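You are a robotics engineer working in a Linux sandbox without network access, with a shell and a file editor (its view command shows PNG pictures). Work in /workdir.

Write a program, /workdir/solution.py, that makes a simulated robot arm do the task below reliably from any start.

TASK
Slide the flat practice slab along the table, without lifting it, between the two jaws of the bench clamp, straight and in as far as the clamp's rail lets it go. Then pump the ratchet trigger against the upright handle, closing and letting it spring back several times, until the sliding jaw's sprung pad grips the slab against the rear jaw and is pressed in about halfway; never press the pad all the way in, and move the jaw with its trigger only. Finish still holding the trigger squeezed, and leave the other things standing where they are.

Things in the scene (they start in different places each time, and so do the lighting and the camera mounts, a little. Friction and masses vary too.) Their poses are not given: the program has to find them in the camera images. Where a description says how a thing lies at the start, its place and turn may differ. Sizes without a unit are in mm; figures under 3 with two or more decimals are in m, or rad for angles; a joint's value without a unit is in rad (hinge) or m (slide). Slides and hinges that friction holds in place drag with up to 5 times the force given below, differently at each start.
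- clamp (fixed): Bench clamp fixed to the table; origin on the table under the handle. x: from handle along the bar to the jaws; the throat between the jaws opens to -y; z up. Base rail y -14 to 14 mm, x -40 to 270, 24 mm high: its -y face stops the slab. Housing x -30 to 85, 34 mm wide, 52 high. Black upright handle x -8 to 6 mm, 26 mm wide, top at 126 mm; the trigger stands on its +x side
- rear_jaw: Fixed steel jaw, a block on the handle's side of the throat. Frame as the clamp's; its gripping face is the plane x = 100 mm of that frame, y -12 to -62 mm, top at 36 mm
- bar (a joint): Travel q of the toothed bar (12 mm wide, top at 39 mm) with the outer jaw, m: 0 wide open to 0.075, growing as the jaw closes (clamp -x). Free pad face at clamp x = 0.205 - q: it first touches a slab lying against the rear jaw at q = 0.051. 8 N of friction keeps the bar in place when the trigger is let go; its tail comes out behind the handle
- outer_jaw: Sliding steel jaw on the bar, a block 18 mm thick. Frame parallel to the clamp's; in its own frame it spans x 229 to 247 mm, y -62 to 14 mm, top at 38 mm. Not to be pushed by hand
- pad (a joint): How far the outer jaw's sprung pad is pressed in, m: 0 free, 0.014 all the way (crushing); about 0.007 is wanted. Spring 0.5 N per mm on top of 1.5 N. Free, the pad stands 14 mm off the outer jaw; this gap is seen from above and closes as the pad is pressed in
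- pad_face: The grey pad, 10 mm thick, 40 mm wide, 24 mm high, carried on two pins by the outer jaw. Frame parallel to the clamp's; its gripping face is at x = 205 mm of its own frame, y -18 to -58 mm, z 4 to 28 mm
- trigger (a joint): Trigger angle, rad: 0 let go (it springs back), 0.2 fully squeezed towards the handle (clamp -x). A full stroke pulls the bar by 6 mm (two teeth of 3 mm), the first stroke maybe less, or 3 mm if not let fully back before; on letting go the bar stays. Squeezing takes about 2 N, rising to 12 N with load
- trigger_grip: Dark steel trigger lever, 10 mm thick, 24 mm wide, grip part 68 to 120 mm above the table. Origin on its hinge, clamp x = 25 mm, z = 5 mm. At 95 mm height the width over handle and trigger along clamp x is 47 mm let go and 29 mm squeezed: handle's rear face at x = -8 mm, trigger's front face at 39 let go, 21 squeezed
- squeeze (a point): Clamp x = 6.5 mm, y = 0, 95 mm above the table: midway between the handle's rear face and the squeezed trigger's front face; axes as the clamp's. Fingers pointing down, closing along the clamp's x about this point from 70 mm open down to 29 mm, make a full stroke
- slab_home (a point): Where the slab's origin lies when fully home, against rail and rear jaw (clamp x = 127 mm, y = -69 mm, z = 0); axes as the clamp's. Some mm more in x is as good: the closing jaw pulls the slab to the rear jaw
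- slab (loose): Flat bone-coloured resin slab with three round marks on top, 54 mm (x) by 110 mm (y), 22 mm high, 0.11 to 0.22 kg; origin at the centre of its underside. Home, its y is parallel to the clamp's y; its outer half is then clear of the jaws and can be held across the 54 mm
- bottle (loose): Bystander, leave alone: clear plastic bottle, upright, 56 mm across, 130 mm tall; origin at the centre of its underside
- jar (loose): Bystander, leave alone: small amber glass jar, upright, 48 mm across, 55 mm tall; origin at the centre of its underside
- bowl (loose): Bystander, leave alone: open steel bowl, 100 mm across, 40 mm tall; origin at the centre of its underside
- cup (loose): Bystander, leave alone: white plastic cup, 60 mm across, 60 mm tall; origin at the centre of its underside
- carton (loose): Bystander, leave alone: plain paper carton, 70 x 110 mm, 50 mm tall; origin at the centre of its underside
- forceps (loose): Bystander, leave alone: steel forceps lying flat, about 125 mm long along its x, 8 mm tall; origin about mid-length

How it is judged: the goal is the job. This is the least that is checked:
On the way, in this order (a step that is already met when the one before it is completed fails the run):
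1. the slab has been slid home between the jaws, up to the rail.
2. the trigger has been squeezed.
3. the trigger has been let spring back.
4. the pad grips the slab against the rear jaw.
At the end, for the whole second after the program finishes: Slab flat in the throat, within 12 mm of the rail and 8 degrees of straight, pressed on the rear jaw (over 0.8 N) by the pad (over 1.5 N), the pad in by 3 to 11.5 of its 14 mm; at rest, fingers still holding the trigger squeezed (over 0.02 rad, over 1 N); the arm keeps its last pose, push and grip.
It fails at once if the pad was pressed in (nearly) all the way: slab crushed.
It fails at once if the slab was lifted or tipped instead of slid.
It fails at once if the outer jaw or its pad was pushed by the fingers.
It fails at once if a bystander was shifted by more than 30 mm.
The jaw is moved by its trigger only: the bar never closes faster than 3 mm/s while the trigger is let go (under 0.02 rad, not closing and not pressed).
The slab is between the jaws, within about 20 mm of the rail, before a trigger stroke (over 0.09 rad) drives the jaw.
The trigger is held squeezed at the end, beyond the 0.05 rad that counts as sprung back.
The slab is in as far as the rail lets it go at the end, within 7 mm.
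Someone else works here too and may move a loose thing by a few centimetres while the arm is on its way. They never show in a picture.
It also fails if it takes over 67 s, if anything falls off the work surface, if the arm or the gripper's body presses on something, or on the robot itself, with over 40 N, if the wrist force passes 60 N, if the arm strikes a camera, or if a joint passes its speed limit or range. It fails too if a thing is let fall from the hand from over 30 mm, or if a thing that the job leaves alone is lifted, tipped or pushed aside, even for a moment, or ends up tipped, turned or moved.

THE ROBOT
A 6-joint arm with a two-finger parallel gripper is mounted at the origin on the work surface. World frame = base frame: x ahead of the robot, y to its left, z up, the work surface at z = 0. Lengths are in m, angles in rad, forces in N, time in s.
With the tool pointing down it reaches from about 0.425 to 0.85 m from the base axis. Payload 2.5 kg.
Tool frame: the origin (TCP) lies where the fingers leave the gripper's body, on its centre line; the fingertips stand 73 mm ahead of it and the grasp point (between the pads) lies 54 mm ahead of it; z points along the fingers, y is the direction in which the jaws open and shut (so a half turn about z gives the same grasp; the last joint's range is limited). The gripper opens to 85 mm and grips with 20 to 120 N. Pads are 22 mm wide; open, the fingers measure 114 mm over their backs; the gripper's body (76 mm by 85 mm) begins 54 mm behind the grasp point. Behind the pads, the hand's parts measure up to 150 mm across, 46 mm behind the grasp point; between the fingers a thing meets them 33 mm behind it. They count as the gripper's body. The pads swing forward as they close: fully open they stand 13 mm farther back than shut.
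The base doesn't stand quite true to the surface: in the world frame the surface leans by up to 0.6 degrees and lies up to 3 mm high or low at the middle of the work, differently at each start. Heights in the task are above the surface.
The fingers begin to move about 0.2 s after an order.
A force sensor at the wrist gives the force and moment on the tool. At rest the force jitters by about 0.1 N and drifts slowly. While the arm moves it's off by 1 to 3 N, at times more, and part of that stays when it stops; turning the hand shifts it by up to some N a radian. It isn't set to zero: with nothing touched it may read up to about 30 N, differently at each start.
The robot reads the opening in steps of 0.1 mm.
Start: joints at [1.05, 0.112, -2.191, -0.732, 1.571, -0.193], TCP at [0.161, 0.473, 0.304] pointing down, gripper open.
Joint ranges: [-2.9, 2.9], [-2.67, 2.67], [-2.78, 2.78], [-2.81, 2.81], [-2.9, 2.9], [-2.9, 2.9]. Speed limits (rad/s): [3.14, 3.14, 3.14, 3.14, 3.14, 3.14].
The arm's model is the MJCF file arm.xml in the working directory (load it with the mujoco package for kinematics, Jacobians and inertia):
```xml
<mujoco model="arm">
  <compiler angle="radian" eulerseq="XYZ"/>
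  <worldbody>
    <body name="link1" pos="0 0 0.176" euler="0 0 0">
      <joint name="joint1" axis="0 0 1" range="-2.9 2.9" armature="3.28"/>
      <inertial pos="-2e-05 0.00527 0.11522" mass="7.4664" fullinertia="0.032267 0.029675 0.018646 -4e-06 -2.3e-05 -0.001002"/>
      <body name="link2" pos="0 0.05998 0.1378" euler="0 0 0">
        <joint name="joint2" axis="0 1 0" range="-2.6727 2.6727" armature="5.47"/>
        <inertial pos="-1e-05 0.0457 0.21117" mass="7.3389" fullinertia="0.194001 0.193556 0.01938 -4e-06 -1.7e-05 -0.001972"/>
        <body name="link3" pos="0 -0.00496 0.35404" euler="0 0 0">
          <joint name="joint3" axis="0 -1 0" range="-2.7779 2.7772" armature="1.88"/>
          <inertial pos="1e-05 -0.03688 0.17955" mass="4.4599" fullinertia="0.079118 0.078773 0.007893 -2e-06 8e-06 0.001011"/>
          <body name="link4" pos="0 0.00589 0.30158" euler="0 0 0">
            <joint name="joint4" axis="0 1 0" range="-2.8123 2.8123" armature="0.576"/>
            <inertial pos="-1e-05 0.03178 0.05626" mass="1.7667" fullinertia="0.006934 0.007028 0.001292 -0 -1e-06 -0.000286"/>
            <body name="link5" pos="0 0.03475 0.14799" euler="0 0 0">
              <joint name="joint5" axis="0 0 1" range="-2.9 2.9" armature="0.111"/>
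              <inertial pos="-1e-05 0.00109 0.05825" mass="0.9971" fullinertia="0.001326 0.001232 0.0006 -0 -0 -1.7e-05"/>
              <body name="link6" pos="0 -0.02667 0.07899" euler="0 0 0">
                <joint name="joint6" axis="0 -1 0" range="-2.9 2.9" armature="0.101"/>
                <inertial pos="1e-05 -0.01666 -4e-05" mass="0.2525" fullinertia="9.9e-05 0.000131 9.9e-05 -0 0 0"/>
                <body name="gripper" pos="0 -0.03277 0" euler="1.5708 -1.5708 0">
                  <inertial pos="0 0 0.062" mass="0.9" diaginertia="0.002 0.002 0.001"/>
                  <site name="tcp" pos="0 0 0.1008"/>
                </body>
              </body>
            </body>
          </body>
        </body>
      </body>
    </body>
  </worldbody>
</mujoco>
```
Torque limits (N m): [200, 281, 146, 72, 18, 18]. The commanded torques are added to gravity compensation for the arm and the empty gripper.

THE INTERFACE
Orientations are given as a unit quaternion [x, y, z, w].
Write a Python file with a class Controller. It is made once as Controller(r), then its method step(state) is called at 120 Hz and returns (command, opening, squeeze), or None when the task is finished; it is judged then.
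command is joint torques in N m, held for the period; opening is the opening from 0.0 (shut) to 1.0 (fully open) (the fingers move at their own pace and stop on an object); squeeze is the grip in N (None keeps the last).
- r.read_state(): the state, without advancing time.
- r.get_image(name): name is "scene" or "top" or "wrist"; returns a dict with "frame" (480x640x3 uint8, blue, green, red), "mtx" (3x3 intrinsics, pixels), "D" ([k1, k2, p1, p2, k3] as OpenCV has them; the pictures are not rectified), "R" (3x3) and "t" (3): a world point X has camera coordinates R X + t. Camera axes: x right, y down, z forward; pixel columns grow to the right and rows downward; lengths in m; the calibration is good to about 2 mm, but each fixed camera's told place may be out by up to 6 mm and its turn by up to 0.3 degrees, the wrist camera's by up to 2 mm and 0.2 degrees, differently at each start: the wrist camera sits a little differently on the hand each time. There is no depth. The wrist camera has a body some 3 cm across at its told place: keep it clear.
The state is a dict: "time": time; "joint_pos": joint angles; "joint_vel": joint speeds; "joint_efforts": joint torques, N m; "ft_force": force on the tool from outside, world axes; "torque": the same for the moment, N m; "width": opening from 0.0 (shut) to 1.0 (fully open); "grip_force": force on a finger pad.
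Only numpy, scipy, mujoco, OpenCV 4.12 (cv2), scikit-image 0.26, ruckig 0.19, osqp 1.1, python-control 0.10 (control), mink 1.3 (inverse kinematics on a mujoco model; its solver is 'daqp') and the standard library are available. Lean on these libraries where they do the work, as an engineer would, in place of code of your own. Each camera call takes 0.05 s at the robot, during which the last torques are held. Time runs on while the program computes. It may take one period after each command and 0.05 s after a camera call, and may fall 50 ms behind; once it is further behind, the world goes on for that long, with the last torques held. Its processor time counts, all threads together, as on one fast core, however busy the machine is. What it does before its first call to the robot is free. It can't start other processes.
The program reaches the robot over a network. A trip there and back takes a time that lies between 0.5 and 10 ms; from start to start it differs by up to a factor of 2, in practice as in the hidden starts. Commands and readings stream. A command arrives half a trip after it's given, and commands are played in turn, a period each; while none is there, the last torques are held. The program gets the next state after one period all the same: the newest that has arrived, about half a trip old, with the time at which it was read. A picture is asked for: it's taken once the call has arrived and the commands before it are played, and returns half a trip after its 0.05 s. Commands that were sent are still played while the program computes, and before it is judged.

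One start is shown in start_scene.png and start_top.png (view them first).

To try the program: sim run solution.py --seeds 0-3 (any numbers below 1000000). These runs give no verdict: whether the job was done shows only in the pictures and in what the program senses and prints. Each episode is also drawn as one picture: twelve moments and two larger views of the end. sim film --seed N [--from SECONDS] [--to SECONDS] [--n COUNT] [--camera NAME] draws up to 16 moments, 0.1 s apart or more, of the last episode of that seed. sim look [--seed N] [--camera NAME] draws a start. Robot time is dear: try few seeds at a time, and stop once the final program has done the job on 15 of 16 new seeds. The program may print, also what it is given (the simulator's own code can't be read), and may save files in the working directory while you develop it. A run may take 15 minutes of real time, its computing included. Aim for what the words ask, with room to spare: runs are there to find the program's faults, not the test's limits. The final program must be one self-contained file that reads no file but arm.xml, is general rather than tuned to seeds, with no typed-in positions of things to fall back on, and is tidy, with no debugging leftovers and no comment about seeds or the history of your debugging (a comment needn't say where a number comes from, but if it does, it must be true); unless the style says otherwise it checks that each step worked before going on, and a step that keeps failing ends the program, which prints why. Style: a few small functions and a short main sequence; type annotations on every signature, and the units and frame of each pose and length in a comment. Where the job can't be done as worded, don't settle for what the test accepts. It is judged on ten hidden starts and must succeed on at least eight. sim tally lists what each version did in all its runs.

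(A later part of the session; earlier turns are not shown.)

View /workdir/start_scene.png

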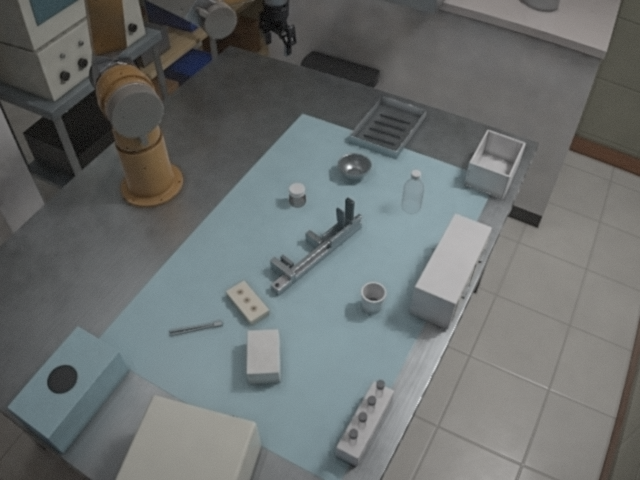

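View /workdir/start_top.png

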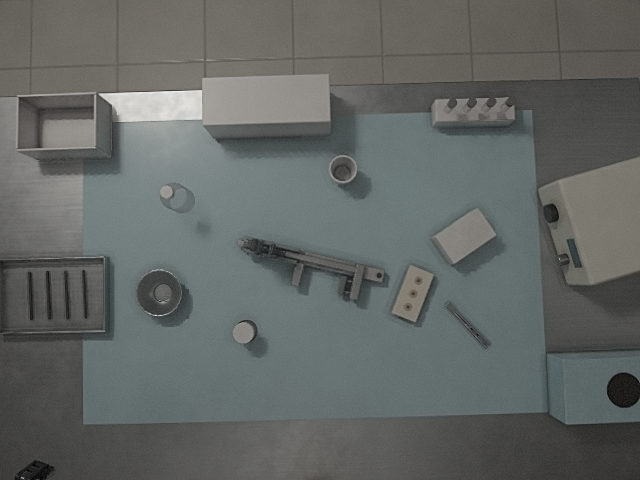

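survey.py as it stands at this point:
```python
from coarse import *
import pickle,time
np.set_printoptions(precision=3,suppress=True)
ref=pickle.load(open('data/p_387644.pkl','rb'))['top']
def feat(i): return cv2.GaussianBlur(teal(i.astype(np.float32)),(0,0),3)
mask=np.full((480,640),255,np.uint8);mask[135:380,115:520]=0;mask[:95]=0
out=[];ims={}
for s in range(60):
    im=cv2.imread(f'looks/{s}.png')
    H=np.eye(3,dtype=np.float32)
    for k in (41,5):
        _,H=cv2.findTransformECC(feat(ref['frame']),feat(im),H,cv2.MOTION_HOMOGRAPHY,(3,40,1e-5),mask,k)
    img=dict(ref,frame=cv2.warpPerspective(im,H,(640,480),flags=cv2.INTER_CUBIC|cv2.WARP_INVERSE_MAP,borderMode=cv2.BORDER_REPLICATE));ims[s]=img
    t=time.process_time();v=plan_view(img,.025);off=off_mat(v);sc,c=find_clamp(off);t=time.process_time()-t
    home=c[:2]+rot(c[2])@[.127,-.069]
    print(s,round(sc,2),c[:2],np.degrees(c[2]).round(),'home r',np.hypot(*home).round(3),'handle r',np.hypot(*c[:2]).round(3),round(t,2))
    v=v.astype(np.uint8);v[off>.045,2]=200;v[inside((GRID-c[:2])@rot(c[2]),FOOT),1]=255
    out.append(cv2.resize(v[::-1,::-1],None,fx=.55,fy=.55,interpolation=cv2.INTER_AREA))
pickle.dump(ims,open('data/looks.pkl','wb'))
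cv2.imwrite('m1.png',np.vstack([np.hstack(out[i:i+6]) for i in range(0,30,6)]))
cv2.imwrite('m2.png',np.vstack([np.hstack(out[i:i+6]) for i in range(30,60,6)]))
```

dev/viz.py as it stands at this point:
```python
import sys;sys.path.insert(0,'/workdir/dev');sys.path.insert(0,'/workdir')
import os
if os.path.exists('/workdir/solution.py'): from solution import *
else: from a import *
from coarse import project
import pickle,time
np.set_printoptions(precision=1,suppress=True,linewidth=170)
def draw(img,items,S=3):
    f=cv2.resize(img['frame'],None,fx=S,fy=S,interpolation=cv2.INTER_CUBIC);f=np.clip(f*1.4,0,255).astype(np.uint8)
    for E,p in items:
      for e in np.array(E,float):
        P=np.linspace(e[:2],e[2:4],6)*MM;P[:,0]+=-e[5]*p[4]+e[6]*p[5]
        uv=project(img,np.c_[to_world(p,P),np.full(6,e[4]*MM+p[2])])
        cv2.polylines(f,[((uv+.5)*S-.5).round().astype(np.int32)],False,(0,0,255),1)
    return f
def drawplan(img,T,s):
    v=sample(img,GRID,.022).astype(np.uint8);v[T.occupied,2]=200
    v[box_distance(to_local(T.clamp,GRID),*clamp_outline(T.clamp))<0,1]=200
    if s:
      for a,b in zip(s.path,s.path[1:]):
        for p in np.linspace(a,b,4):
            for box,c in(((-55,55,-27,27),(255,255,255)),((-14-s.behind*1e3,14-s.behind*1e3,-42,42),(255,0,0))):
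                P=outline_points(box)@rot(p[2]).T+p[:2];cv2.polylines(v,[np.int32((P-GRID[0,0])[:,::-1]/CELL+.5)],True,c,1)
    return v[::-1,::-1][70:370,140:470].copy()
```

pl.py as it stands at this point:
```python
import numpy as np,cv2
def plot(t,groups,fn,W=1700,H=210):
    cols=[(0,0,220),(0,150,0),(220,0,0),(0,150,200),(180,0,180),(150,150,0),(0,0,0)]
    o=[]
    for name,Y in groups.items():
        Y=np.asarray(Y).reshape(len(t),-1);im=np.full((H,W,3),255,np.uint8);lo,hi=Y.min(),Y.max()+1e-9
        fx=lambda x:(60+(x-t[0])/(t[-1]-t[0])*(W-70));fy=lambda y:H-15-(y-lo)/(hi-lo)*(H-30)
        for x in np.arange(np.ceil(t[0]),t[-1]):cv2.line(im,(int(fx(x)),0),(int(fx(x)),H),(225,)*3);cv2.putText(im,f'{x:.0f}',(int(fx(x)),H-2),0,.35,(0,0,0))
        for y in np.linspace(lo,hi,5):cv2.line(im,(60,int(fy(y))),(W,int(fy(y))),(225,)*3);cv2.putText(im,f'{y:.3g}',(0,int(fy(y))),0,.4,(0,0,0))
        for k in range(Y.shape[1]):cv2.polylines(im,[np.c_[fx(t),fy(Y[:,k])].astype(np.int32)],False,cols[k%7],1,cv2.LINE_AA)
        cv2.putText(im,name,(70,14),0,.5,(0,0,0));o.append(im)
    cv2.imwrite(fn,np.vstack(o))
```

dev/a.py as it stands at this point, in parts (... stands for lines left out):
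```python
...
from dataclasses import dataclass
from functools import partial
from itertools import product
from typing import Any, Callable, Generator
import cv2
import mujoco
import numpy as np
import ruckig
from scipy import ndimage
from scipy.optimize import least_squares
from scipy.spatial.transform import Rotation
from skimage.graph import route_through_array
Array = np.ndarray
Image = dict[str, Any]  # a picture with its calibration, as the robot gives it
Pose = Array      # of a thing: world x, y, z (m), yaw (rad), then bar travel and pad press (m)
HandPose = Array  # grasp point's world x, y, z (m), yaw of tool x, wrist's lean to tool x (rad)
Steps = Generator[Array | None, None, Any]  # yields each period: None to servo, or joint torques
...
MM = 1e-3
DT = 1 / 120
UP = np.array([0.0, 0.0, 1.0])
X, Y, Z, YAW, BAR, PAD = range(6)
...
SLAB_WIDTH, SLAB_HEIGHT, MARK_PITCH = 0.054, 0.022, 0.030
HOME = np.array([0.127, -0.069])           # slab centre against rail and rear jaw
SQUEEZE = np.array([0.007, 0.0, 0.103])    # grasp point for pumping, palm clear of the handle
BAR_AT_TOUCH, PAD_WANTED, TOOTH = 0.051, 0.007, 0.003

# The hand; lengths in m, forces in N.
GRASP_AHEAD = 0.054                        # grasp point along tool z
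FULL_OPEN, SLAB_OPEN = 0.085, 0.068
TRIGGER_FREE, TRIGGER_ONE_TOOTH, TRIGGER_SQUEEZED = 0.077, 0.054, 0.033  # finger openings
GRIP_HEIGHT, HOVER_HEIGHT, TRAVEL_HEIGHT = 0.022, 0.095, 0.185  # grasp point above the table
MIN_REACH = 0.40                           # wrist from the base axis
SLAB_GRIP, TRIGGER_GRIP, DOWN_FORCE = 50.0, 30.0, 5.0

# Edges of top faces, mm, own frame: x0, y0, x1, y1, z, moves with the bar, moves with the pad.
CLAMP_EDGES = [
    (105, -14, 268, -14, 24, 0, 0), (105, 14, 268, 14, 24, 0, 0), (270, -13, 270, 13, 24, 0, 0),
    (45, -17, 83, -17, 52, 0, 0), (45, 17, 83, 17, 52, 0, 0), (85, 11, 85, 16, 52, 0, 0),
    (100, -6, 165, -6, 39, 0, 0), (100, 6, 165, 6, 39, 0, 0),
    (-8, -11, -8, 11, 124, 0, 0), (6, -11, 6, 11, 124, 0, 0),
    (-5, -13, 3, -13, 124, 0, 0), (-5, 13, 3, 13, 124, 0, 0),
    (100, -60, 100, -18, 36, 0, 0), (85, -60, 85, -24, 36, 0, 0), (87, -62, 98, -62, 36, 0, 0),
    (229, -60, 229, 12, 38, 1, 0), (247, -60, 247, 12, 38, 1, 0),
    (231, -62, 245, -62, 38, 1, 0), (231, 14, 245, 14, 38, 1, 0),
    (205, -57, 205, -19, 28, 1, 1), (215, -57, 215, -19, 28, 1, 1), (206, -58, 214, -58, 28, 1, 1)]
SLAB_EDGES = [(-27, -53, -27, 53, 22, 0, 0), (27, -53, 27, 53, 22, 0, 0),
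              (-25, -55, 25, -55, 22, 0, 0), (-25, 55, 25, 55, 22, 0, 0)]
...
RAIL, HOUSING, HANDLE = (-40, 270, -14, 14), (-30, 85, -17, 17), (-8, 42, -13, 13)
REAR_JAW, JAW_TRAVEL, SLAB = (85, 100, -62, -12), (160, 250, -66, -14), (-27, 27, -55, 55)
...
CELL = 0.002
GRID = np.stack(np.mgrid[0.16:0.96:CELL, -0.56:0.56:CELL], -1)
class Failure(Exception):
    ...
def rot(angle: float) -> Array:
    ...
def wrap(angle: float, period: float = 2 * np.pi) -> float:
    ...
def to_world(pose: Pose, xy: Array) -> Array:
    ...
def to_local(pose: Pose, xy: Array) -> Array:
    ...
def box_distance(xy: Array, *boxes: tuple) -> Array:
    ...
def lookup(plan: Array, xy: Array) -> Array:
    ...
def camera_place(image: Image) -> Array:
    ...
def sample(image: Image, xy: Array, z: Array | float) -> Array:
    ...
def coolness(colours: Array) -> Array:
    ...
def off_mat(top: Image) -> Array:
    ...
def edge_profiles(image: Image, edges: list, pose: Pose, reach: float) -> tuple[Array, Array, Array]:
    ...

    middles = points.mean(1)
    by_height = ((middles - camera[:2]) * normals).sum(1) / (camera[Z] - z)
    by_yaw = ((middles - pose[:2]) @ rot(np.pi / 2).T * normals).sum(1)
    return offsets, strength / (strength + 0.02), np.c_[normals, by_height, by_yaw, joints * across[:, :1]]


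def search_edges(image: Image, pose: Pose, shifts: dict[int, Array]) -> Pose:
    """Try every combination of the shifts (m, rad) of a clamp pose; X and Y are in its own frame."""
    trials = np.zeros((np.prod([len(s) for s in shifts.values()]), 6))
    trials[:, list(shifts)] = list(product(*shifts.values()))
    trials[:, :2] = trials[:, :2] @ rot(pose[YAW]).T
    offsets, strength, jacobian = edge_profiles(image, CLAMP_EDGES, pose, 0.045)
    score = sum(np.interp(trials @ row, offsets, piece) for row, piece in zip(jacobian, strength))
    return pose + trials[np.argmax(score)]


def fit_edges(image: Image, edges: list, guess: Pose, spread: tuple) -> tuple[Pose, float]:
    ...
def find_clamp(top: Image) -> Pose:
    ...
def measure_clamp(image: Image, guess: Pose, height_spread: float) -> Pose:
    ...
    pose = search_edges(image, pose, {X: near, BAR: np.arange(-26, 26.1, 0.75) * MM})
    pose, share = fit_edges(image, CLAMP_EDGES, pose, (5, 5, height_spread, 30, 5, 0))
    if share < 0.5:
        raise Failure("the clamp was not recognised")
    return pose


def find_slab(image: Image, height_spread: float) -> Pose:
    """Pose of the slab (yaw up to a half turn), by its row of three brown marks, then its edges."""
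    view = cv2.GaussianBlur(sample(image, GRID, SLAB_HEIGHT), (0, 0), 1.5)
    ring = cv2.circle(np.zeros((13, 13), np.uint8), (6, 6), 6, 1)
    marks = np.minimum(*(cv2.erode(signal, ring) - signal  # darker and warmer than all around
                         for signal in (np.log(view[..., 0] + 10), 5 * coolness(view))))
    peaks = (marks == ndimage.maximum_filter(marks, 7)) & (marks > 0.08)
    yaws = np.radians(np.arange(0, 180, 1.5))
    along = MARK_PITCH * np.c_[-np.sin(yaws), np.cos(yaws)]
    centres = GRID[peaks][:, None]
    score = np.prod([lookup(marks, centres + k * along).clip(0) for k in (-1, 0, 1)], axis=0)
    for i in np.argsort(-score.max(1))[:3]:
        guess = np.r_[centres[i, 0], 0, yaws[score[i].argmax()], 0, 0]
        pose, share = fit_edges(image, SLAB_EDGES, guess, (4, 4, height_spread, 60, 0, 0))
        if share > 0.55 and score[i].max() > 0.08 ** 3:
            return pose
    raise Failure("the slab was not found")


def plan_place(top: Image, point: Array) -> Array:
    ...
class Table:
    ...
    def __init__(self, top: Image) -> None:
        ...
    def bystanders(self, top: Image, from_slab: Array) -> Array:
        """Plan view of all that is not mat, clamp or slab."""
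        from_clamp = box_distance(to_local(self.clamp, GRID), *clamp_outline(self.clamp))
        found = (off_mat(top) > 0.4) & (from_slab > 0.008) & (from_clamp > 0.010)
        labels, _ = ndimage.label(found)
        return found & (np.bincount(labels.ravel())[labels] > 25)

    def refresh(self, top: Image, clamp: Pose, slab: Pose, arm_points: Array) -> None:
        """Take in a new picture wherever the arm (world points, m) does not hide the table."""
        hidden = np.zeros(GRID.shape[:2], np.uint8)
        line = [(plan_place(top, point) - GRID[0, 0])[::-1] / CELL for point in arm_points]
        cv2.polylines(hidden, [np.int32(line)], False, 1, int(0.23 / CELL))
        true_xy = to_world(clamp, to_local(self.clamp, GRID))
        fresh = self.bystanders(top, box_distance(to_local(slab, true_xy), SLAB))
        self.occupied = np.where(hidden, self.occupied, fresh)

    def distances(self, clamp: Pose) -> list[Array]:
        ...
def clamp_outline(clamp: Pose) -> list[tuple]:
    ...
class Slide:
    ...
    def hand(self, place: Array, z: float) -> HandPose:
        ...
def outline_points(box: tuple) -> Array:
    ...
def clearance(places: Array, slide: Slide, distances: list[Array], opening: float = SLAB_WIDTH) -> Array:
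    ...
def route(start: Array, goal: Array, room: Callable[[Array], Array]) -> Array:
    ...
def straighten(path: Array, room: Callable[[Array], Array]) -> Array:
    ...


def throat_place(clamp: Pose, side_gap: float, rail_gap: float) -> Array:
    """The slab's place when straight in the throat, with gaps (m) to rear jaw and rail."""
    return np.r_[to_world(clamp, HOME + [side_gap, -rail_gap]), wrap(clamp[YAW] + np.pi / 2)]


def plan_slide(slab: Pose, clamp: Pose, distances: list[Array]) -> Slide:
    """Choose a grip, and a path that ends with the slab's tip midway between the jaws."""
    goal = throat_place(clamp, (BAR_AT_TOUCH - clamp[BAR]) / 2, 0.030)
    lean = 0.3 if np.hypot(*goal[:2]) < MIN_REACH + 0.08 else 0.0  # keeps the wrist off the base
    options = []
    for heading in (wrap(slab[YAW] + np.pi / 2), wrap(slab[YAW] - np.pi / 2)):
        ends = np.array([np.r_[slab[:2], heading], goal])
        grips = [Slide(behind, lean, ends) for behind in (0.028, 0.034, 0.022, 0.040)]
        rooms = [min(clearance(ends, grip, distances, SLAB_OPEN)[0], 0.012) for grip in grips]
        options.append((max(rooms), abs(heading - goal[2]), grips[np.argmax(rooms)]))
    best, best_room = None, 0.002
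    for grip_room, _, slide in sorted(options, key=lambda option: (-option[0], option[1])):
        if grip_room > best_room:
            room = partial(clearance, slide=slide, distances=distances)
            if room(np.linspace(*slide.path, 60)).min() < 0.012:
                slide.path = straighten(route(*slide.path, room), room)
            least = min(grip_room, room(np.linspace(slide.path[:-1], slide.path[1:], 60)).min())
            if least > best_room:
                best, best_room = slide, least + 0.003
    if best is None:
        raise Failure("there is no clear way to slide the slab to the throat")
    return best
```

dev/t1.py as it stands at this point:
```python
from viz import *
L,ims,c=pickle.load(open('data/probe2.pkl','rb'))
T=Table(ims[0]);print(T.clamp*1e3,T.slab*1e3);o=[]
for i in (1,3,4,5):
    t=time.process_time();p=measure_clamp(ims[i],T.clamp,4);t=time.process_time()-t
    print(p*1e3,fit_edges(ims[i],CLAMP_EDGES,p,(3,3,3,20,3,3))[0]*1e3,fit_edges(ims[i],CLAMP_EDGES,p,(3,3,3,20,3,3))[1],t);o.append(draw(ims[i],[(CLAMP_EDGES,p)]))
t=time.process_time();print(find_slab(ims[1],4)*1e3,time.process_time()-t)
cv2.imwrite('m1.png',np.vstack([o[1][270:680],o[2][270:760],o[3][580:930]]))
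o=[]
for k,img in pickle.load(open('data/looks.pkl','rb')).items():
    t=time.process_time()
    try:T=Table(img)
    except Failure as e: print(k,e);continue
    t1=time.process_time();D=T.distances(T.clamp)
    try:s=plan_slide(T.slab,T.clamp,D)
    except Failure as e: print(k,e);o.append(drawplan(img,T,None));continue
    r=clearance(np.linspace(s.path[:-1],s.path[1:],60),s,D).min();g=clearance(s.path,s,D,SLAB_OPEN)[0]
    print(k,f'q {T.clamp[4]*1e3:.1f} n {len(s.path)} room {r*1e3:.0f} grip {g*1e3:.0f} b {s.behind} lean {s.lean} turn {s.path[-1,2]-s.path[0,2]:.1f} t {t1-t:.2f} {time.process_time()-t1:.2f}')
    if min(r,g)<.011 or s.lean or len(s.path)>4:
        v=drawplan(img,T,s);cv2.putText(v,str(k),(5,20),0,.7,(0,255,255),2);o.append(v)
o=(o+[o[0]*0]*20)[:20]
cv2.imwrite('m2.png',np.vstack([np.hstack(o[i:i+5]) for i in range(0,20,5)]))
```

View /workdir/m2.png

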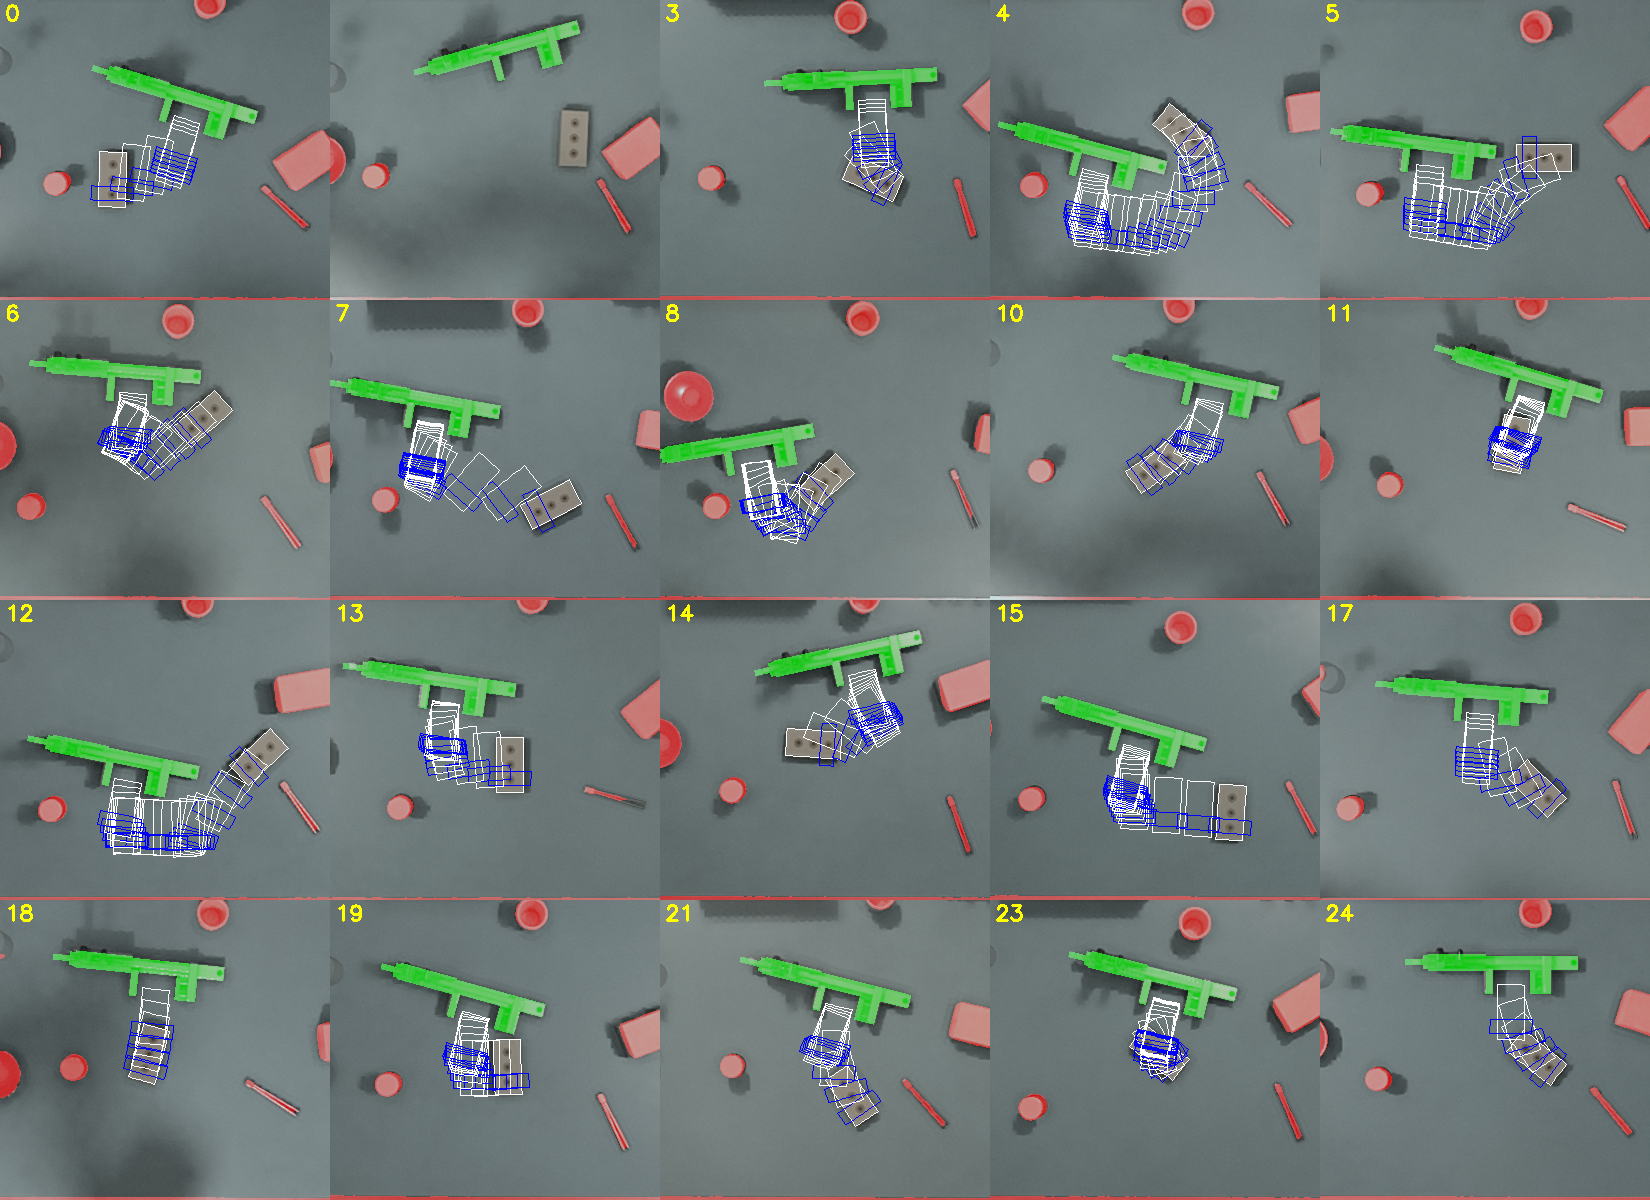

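```bash
cd /workdir; python - <<'E'
s=open('dev/a.py').read()
a=s.index("def plan_slide")
s=s[:a]+'''def grips(slab: Pose, clamp: Pose, distances: list[Array], offsets: tuple) -> list[tuple[float, Slide]]:
    """For either end leading, the grip among `offsets` (m) with most room (m); best first."""
    side_gap = (BAR_AT_TOUCH - clamp[BAR]) / 2
    goals = np.array([throat_place(clamp, side_gap, gap) for gap in (0.058, 0.045, 0.030, 0.015)])
    nearest = min(np.hypot(*goals[0, :2]), np.hypot(*slab[:2]))
    lean = 0.3 if nearest < MIN_REACH + 0.04 else 0.0  # keeps the wrist away from the base
    bearing = np.arctan2(slab[Y], slab[X]) - 0.2       # yaw at the middle of the last joint's range
    options = []
    for end in (np.pi / 2, -np.pi / 2):
        start = np.r_[slab[:2], bearing + wrap(slab[YAW] + end - bearing)]
        slides = [Slide(behind, lean, start[None]) for behind in offsets]
        rooms = [min(clearance(s.path, s, distances, SLAB_OPEN)[0], 0.010) for s in slides]
        slide = slides[np.argmax(rooms)]
        goal = goals[np.argmax(np.minimum(clearance(goals, slide, distances), 0.008))]
        slide.path = np.array([start, goal])
        options.append((max(rooms), slide))
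    return sorted(options, key=lambda option: (-option[0], np.ptp(option[1].path[:, 2])))


def plan_slide(slab: Pose, clamp: Pose, distances: list[Array]) -> Slide:
    """Choose a grip and a path to the throat's mouth; a leading grip only if the others are tight."""
    best, to_beat = None, 0.001
    for offsets in (TRAILING_GRIPS, LEADING_GRIPS):
        for grip_room, slide in grips(slab, clamp, distances, offsets):
            if grip_room > to_beat:
                room = partial(clearance, slide=slide, distances=distances)
                slide.path = straighten(route(*slide.path, room), room)
                least = min(grip_room, room(np.linspace(slide.path[:-1], slide.path[1:], 60)).min())
                if least > to_beat:
                    best, to_beat = slide, least + 0.004
    if best is None:
        raise Failure("there is no clear way to slide the slab to the throat")
    return best
'''
s=s.replace("SLAB_GRIP, TRIGGER_GRIP,","""TRAILING_GRIPS = (0.028, 0.034, 0.022, 0.040)  # behind the slab's centre: clear of the jaws when home
LEADING_GRIPS = (0.0, 0.012, -0.012, -0.024, -0.036)
SLAB_GRIP, TRIGGER_GRIP,""")
open('dev/a.py','w').write(s)
t=open('dev/t1.py').read()
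t=t.replace("if min(r,g)<.011 or s.lean or len(s.path)>4:","if min(r,g)<.009 or s.behind<.02 or len(s.path)>5:").replace("    print(k,f'q","    if min(r,g)<.009 or s.behind<.02 or s.lean:print(k,f'q")
open('dev/t1.py','w').write(t)
E
python dev/t1.py | tail -n +7
cat > dev/b.py <<'E'


# ---------------------------------------------------------------- motion

class Arm:
    """Computed-torque servo of the grasp point, and the moves built on it."""

    FRICTION = np.array([1.9, 4.4, 1.8, 1.3, 0.25, 0.28])  # N m, a little under the joints' own

    def __init__(self, robot: Any) -> None:
        self.model = mujoco.MjModel.from_xml_path("arm.xml")
        self.model.opt.gravity[:] = 0  # the robot compensates gravity itself
        self.data = mujoco.MjData(self.model)
        self.robot = robot
        self.opening, self.grip = FULL_OPEN, SLAB_GRIP
        self.integral = np.zeros(6)
        self.speed, self.acceleration = np.zeros((2, 5))
        self.give = np.zeros(3)                        # yielded to force so far, m, world
        self.press: tuple[Array, float] | None = None  # world axis, and the force to feel along it
        self.squeezed = False
        state = robot.read_state()
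        self.raw_force = self.zero_force = np.array(state["ft_force"])
        self.sense(state)
        self.target: HandPose = np.r_[self.point, np.arctan2(self.axes[1, 0], self.axes[0, 0]), 0]

    def sense(self, state: dict) -> None:
        self.data.qpos[:], self.data.qvel[:] = state["joint_pos"], state["joint_vel"]
        mujoco.mj_forward(self.model, self.data)
        self.axes = self.data.site_xmat[0].reshape(3, 3).copy()
        self.point = self.data.site_xpos[0] + GRASP_AHEAD * self.axes[:, 2]  # m, world
        self.width = state["width"] * FULL_OPEN
        self.raw_force = self.raw_force + 0.25 * (state["ft_force"] - self.raw_force)
        self.force = self.raw_force - self.zero_force

    def torques(self) -> Array:
        if self.press:
            axis, wanted = self.press
            self.give += axis * np.clip(self.force @ axis - wanted, -8, 8) * 0.8 * MM * DT
        yaw, lean = self.target[3:]
        wanted_axes = Rotation.from_euler("ZYX", [yaw, lean, np.pi]).as_matrix()
        error = np.r_[self.target[:3] + self.give - self.point,
                      Rotation.from_matrix(wanted_axes @ self.axes.T).as_rotvec()]
        twist = np.zeros((6, 5))
        twist[:3, :3], twist[5, 3], twist[3:5, 4] = np.eye(3), 1, rot(yaw)[:, 1]
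        jacobian, torques = np.zeros((6, 6)), np.zeros(6)
        mujoco.mj_jac(self.model, self.data, jacobian[:3], jacobian[3:], self.point, self.model.nbody - 1)
        error, speed, acceleration = np.linalg.solve(
            jacobian, np.c_[error, twist @ self.speed, twist @ self.acceleration]).T
        self.integral = np.clip(self.integral + 2000 * error * DT, -30, 30)
        mujoco.mj_mulM(self.model, self.data, torques,
                       acceleration + 450 * error + 34 * (speed - self.data.qvel) + self.integral)
        return torques + self.data.qfrc_bias + self.FRICTION * np.tanh(speed / 0.01)

    def links(self) -> Array:
        """World points (m) along the arm, from the base to the grasp point."""
        return np.vstack([self.data.xpos, self.point])

    def tare(self) -> None:
        self.zero_force, self.force = self.raw_force, np.zeros(3)

    def stop_pressing(self) -> None:
        self.target[:3] += self.give
        self.press, self.give = None, np.zeros(3)

    def wait(self, seconds: float) -> Steps:
        for _ in range(round(seconds / DT)):
            yield

    def move(self, goal: HandPose, speed: float, stop: Callable[[], bool] = lambda: False) -> Steps:
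        """Go straight to the goal at up to `speed` (m/s); returns whether `stop` cut it short."""
        limits = np.array([speed] * 3 + [min(10 * speed, 1.6), 0.6])
        job, path = ruckig.InputParameter(5), ruckig.Trajectory(5)
        job.current_position, job.target_position = self.target, goal
        job.max_velocity, job.max_acceleration, job.max_jerk = limits, 3.5 * limits, 25 * limits
        job.synchronization = ruckig.Synchronization.Phase
        ruckig.Ruckig(5).calculate(job, path)
        for time in np.arange(DT, path.duration + DT, DT):
            self.target, self.speed, self.acceleration = map(np.array, path.at_time(min(time, path.duration)))
            yield
            if stop():
                self.speed, self.acceleration = np.zeros((2, 5))
                return True
        return False

    def rise(self, z: float) -> Steps:
        """Straight up to world height z (m)."""
        yield from self.move(np.r_[self.target[:2], max(z, self.target[Z]), self.target[3:]], 0.25)

    def lower(self, goal: HandPose) -> Steps:
        """Down to the goal, feeling for anything in the way."""
        self.tare()
        if (yield from self.move(goal, 0.07, lambda: self.force[Z] > 8)):
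            raise Failure("the fingers met something on the way down")

    def fingers(self, opening: float, grip: float) -> Steps:
        """Order an opening (m) and wait until the fingers get there or stall."""
        self.opening, self.grip = opening, grip
        yield from self.wait(0.25)
        widths = []
        while abs(self.width - opening) > MM and len(widths) < 2 / DT:
            widths.append(self.width)
            if len(widths) > 18 and np.ptp(widths[-18:]) < 0.25 * MM:
                break
            yield

    def look(self, camera: str = "wrist", settle: float = 0.2) -> Steps:
        """Come to rest and return a picture."""
        yield from self.wait(settle)
        if not self.press:
            yield np.zeros(6)  # held while the picture is worked on: friction keeps the arm still
        return self.robot.get_image(camera)


# ---------------------------------------------------------------- the job

def over_clamp(clamp: Pose, point: Array) -> HandPose:
    """The hand at a point (m, clamp frame), closing along the clamp's x, its camera to +y."""
    return np.r_[to_world(clamp, point[:2]), clamp[Z] + point[Z], wrap(clamp[YAW] + np.pi / 2), 0]


def look_at_throat(arm: Arm, clamp: Pose) -> Steps:
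    """Returns a wrist picture of the whole clamp and of the slab's home."""
    yield from arm.rise(clamp[Z] + TRAVEL_HEIGHT)
    yield from arm.move(over_clamp(clamp, np.array([0.135, -0.085, TRAVEL_HEIGHT])), 0.45)
    return (yield from arm.look())


def survey(arm: Arm) -> Steps:
    """Returns the table from the top camera, and the clamp's pose from close up."""
    table = Table((yield from arm.look("top", settle=0)))
    return table, measure_clamp((yield from look_at_throat(arm, table.clamp)), table.clamp, 4)


def slab_place(slab: Pose, heading: float) -> Array:
    """The slab's place, with the end nearer to `heading` (rad) leading."""
    return np.r_[slab[:2], heading + wrap(slab[YAW] + np.pi / 2 - heading, np.pi)]


def reach_slab(arm: Arm, table: Table, clamp: Pose) -> Steps:
    """Bring the open fingers down around the slab, looking again at each stage; returns the plan."""
    yield from arm.rise(clamp[Z] + TRAVEL_HEIGHT)
    bearing = np.arctan2(table.slab[Y], table.slab[X])
    above = max(np.hypot(*table.slab[:2]) - 0.035, MIN_REACH + 0.01) * rot(bearing)[:, 0]
    arm.opening = FULL_OPEN
    yield from arm.move(np.r_[above, clamp[Z] + TRAVEL_HEIGHT, bearing, 0], 0.4)
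    table.slab = find_slab((yield from arm.look()), clamp[Z])
    table.refresh((yield from arm.look("top", settle=0)), clamp, arm.links())
    slide = plan_slide(table.slab, clamp, table.distances(clamp))

    arm.opening = SLAB_OPEN
    yield from arm.move(slide.hand(slide.path[0], clamp[Z] + TRAVEL_HEIGHT), 0.3)
    yield from arm.move(slide.hand(slide.path[0], clamp[Z] + HOVER_HEIGHT), 0.25)
    yield from check_slab_stayed(arm, table, slide, 0.006)
    yield from arm.lower(slide.hand(slide.path[0], table.slab[Z] + GRIP_HEIGHT + 0.006 * slide.lean))
    yield from check_slab_stayed(arm, table, slide, 0.004)
    return slide


def check_slab_stayed(arm: Arm, table: Table, slide: Slide, tolerance: float) -> Steps:
    """Look again, and start the path from where the slab is if that is within `tolerance` (m)."""
    table.slab = find_slab((yield from arm.look()), table.slab[Z])
    place = slab_place(table.slab, slide.path[0, 2])
    if np.linalg.norm((place - slide.path[0]) * [1, 1, 0.055]) > tolerance:
        raise Failure("the slab has been moved")
    slide.path[0] = place


def drag_to_throat(arm: Arm, table: Table, slide: Slide) -> Steps:
    """Grip the slab and follow the path, pressing it lightly on the table all the way."""
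    arm.tare()
    yield from arm.fingers(0, SLAB_GRIP)
    if abs(arm.width - SLAB_WIDTH) > 0.003:
        raise Failure("the fingers did not close across the slab")
    arm.press = (UP, DOWN_FORCE)
    yield from arm.wait(0.3)
    for place in slide.path[1:]:
        hand = slide.hand(place, arm.target[Z])
        blocked = yield from arm.move(hand, 0.10, lambda: np.hypot(*arm.force[:2]) > 22)
        table.slab[:2] = arm.point[:2] + slide.behind * rot(arm.target[3])[:, 0]
        if blocked:
            raise Failure("the slab met something on its way")


def push_home(arm: Arm, clamp: Pose, slide: Slide) -> Steps:
    """Slide the held slab in midway between the jaws, over to the rear jaw, and up to the rail."""
    held = slab_place(find_slab((yield from arm.look()), clamp[Z]), slide.path[-1, 2])
    error = (held - slide.path[-1]) * [1, 1, 0]  # the pads themselves keep it straight

    def hand(side_gap: float, rail_gap: float) -> HandPose:
        return slide.hand(throat_place(clamp, side_gap, rail_gap) - error, arm.target[Z])

    for gaps in (((BAR_AT_TOUCH - clamp[BAR]) / 2, 0.030), (0.002, 0.007)):
        if (yield from arm.move(hand(*gaps), 0.05, lambda: np.hypot(*arm.force[:2]) > 22)):
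            raise Failure("the slab caught on a jaw")
    outward = -rot(clamp[YAW])[:, 1]
    limit = max(arm.force[:2] @ outward, 4) + 7
    if not (yield from arm.move(hand(0.002, -0.008), 0.012, lambda: arm.force[:2] @ outward > limit)):
        raise Failure("the rail was not felt")
    yield from arm.move(np.r_[arm.point[:2], arm.target[2:]], 0.02)


def let_go(arm: Arm) -> Steps:
    """Ease off, and open the fingers clear of the slab."""
    if arm.press:
        arm.press = (UP, 1.0)
        yield from arm.wait(0.2)
    arm.stop_pressing()
    yield from arm.fingers(SLAB_OPEN, SLAB_GRIP)


def is_home(slab: Pose, clamp: Pose) -> bool:
    side_gap, rail_gap = abs(to_local(clamp, slab[:2]) - HOME)
    return side_gap < 0.007 and rail_gap < 0.0035 and abs(wrap(slab[YAW] - clamp[YAW], np.pi)) < 0.06


def slide_slab_home(arm: Arm, table: Table, clamp: Pose) -> Steps:
    """Returns the clamp's pose, measured with the slab seen to be home."""
    slide = yield from reach_slab(arm, table, clamp)
    yield from drag_to_throat(arm, table, slide)
    if slide.behind not in TRAILING_GRIPS:
        raise Failure("the slab has to be gripped anew by its outer half")
    yield from push_home(arm, clamp, slide)
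    yield from let_go(arm)
    image = yield from look_at_throat(arm, clamp)
    clamp = measure_clamp(image, clamp, 2)
    table.slab = find_slab(image, clamp[Z])
    if not is_home(table.slab, clamp):
        raise Failure("the slab is not home")
    return clamp


def straddle_trigger(arm: Arm, clamp: Pose) -> Steps:
    """Lower the open fingers around handle and trigger."""
    arm.opening = FULL_OPEN
    yield from arm.rise(clamp[Z] + TRAVEL_HEIGHT)
    yield from arm.move(over_clamp(clamp, np.r_[SQUEEZE[:2], TRAVEL_HEIGHT]), 0.3)
    yield from arm.wait(0.1)
    yield from arm.lower(over_clamp(clamp, SQUEEZE))


def stroke(arm: Arm, clamp: Pose, opening: float) -> Steps:
    """Let the trigger back to a finger opening (m), then squeeze it fully, centring by feel."""
    arm.stop_pressing()
    yield from arm.fingers(opening, TRIGGER_GRIP)
    if opening == TRIGGER_FREE:
        arm.tare()
    yield from arm.fingers(0, TRIGGER_GRIP)
    arm.press = (np.r_[rot(clamp[YAW])[:, 0], 0], 0.0)
    yield from arm.wait(0.25)


def measure_bar(image: Image, clamp: Pose, advance: float) -> Pose:
    """The clamp's pose after the bar was advanced by up to `advance` (m)."""
    travels = clamp[BAR] + np.arange(-0.002, advance + 0.002, 0.25 * MM)
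    trials = np.zeros((len(travels), 6))
    trials[:, BAR:] = np.c_[travels, np.maximum(travels - BAR_AT_TOUCH, 0)] - clamp[BAR:]
    pose, share = fit_edges(image, CLAMP_EDGES, best_trial(image, clamp, trials), (1, 1, 1, 5, 2, 2))
    if share < 0.4:
        raise Failure("the jaw cannot be seen")
    return pose


def pump(arm: Arm, clamp: Pose) -> Steps:
    """Pump until the pad is within half a tooth of halfway; returns how far it is in (m)."""
    clamp = measure_bar((yield from arm.look()), clamp, 0)
    idle = 0
    while (teeth := round((BAR_AT_TOUCH + PAD_WANTED - clamp[BAR]) / TOOTH)) > 0:
        yield from stroke(arm, clamp, TRIGGER_FREE if teeth > 1 else TRIGGER_ONE_TOOTH)
        before = clamp[BAR]
        clamp = measure_bar((yield from arm.look(settle=0)), clamp, 2 * TOOTH)
        idle += clamp[BAR] - before < TOOTH / 3
        if idle > 1:
            raise Failure("the trigger does not drive the jaw")
    return clamp[PAD]


def attempt(step: Callable[[], Steps], tries: int, recover: Callable[[], Steps] | None = None) -> Steps:
    """Run a step until it works, at most `tries` times."""
    for left in reversed(range(tries)):
        try:
            return (yield from step())
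        except Failure as failure:
            if not left:
                raise
            print(f"Trying again: {failure}.")
        if recover:
            yield from recover()


def main(arm: Arm) -> Steps:
    table, clamp = yield from survey(arm)
    clamp = yield from attempt(lambda: slide_slab_home(arm, table, clamp), 5, lambda: let_go(arm))
    yield from attempt(lambda: straddle_trigger(arm, clamp), 2)
    pressed = yield from pump(arm, clamp)
    yield from arm.wait(0.5)
    print(f"Done: the pad is in by {pressed / MM:.1f} mm and the trigger is held.")


class Controller:
    def __init__(self, r: Any) -> None:
        self.arm = Arm(r)
        self.job = main(self.arm)

    def step(self, state: dict) -> tuple[Array, float, float] | None:
        self.arm.sense(state)
        try:
            torques = next(self.job)
        except StopIteration:
            return None
        except Failure as failure:
            print(f"Stopped: {failure}.")
            return None
        return self.arm.torques() if torques is None else torques, self.arm.opening / FULL_OPEN, self.arm.grip
E
python - <<'E'
s=open('dev/a.py').read()+open('dev/b.py').read()
def R(a,b):
    global s
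    assert a in s,a
    s=s.replace(a,b)
R("        self.squeezed = False\n","")
R('''def search_edges(''','''def best_trial(image: Image, clamp: Pose, trials: Array) -> Pose:
    """The clamp's pose after the trial change (a row, as a pose) that best meets the picture's edges."""
    offsets, strength, jacobian = edge_profiles(image, CLAMP_EDGES, clamp, min(2 * abs(trials).max(), 0.045))
    score = sum(np.interp(trials @ row, offsets, piece) for row, piece in zip(jacobian, strength))
    return clamp + trials[np.argmax(score)]


def search_edges(''')
R('''    offsets, strength, jacobian = edge_profiles(image, CLAMP_EDGES, pose, 0.045)
    score = sum(np.interp(trials @ row, offsets, piece) for row, piece in zip(jacobian, strength))
    return pose + trials[np.argmax(score)]
''','''    return best_trial(image, pose, trials)
''')
R('''def find_slab(image: Image, height_spread: float) -> Pose:
    """Pose of the slab (yaw up to a half turn), by its row of three brown marks, then its edges."""
    view = cv2.GaussianBlur(sample(image, GRID, SLAB_HEIGHT)''','''def find_slab(image: Image, table_z: float) -> Pose:
    """Pose of the slab on a table at about world height `table_z` (m), yaw up to a half turn.

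    Its row of three brown marks gives a guess, which its edges refine.
    """
    view = cv2.GaussianBlur(sample(image, GRID, table_z + SLAB_HEIGHT)''')
R("centres[i, 0], 0, yaws","centres[i, 0], table_z, yaws")
R("(4, 4, height_spread, 60","(4, 4, 1.5, 60")
R("def refresh(self, top: Image, clamp: Pose, slab: Pose,","def refresh(self, top: Image, clamp: Pose,")
R("to_local(slab, true_xy)","to_local(self.slab, true_xy)")
open('solution.py','w').write(s)
E
cat > dev/tail.py <<'E'

import pickle as _pk
np.set_printoptions(precision=1,suppress=True,linewidth=170)
_E=[];_L=[];_T=[0]
def _w(name):
    f=globals()[name]
    def g(*a,**k):
        try:r=f(*a,**k)
        except Failure as e:
            _E.append((name,_T[0],a if name!='plan_slide' else a[:2],None));raise
        if name=='plan_slide':print(f'{_T[0]:.1f} plan',r.behind,r.lean,len(r.path))
        else:_E.append((name,_T[0],a,np.copy(r)));print(f'{_T[0]:.1f}',name,np.array(r)*1e3,f'w {_L[-1][10]*1e3:.1f}' if _L else '')
        return r
    globals()[name]=g
for _n in('measure_clamp','find_slab','measure_bar','plan_slide'):_w(_n)
_C=Controller
class Controller(_C):
    def step(s,st):
        _T[0]=st['time'];r=super().step(st);a=s.arm
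        e=Rotation.from_matrix(a.axes.T@Rotation.from_euler("ZYX",[*a.target[3:],np.pi]).as_matrix()).as_rotvec()
        _L.append(np.r_[st['time'],a.target[:3]+a.give-a.point,e,a.force,a.width,st['grip_force'],a.give,a.point,st['joint_pos'],a.press is not None])
        if r is None or (st['time']>66 and len(_L)%60==0):
            fn=f'data/r_{int(abs(_E[0][2][0]["t"][0])*1e7)}.pkl';_pk.dump((np.array(_L),_E),open(fn,'wb'));print(fn)
        return r
E
cat > dev/run.sh <<'E'
cd /workdir; cat solution.py dev/tail.py > logged.py; sim run logged.py --seeds $1
E
cat > dev/pl2.py <<'E'
from viz import *;from pl import plot
L,E=pickle.load(open(sys.argv[1],'rb'));L=L[L[:,0]>float(sys.argv[2])]
plot(L[:,0],dict(e=L[:,1:4]*1e3,er=L[:,4:7]*1e3,f=L[:,7:10],w=np.c_[L[:,10]*1e3,L[:,11]],give=L[:,12:15]*1e3,z=np.minimum(L[:,17],L[:,17].min()+.008)*1e3),'m1.png',H=170)
o=[]
for n,t,a,r in E[2:]:
    if n=='plan_slide':continue
    f=draw(a[0],[] if r is None else [(SLAB_EDGES if 'slab' in n else CLAMP_EDGES,r)],1);cv2.putText(f,f'{t:.1f}',(5,20),0,.7,(0,255,255),2);o.append(f)
o=o[2:5]+o[6:8]+o[-1:];o=(o+[o[0]*0]*6)[:6]
cv2.imwrite('m3.png',np.vstack([np.hstack(o[:3]),np.hstack(o[3:])]))
E
```

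View /workdir/m2.png

```text
2 q 22.9 n 2 room 17 grip 75 b 0.028 lean 0.3 turn -0.5 t 0.39 0.21
4 q 31.7 n 6 room 11 grip 15 b 0.028 lean 0.3 turn -1.1 t 0.39 0.34
5 q 18.3 n 5 room 17 grip 40 b 0.028 lean 0.3 turn 1.4 t 0.41 0.35
8 q 20.5 n 3 room 7 grip 14 b 0.028 lean 0.3 turn 1.0 t 0.39 0.23
12 q 33.1 n 7 room 7 grip 20 b 0.028 lean 0.3 turn 0.6 t 0.41 0.32
21 q 35.0 n 2 room 13 grip 50 b 0.028 lean 0.3 turn -0.8 t 0.38 0.23
27 q 23.0 n 3 room 17 grip 60 b 0.028 lean 0.3 turn 0.6 t 0.37 0.21
28 there is no clear way to slide the slab to the throat
29 q 18.0 n 4 room 10 grip 51 b 0.028 lean 0.3 turn 1.5 t 0.39 0.27
30 q 24.5 n 2 room 11 grip 30 b 0.028 lean 0.3 turn -0.4 t 0.31 0.15
32 q 32.4 n 2 room 13 grip 11 b -0.024 lean 0.0 turn -0.1 t 0.42 0.29
34 q 26.3 n 4 room 9 grip 67 b 0.028 lean 0.3 turn -0.5 t 0.60 0.48
40 there is no clear way to slide the slab to the throat
43 q 24.9 n 2 room 16 grip 30 b 0.028 lean 0.3 turn -1.5 t 0.34 0.20
53 q 35.0 n 2 room 12 grip 57 b 0.028 lean 0.3 turn -0.7 t 0.33 0.19
58 q 26.2 n 6 room 4 grip 74 b 0.028 lean 0.0 turn -1.3 t 0.36 0.97
```

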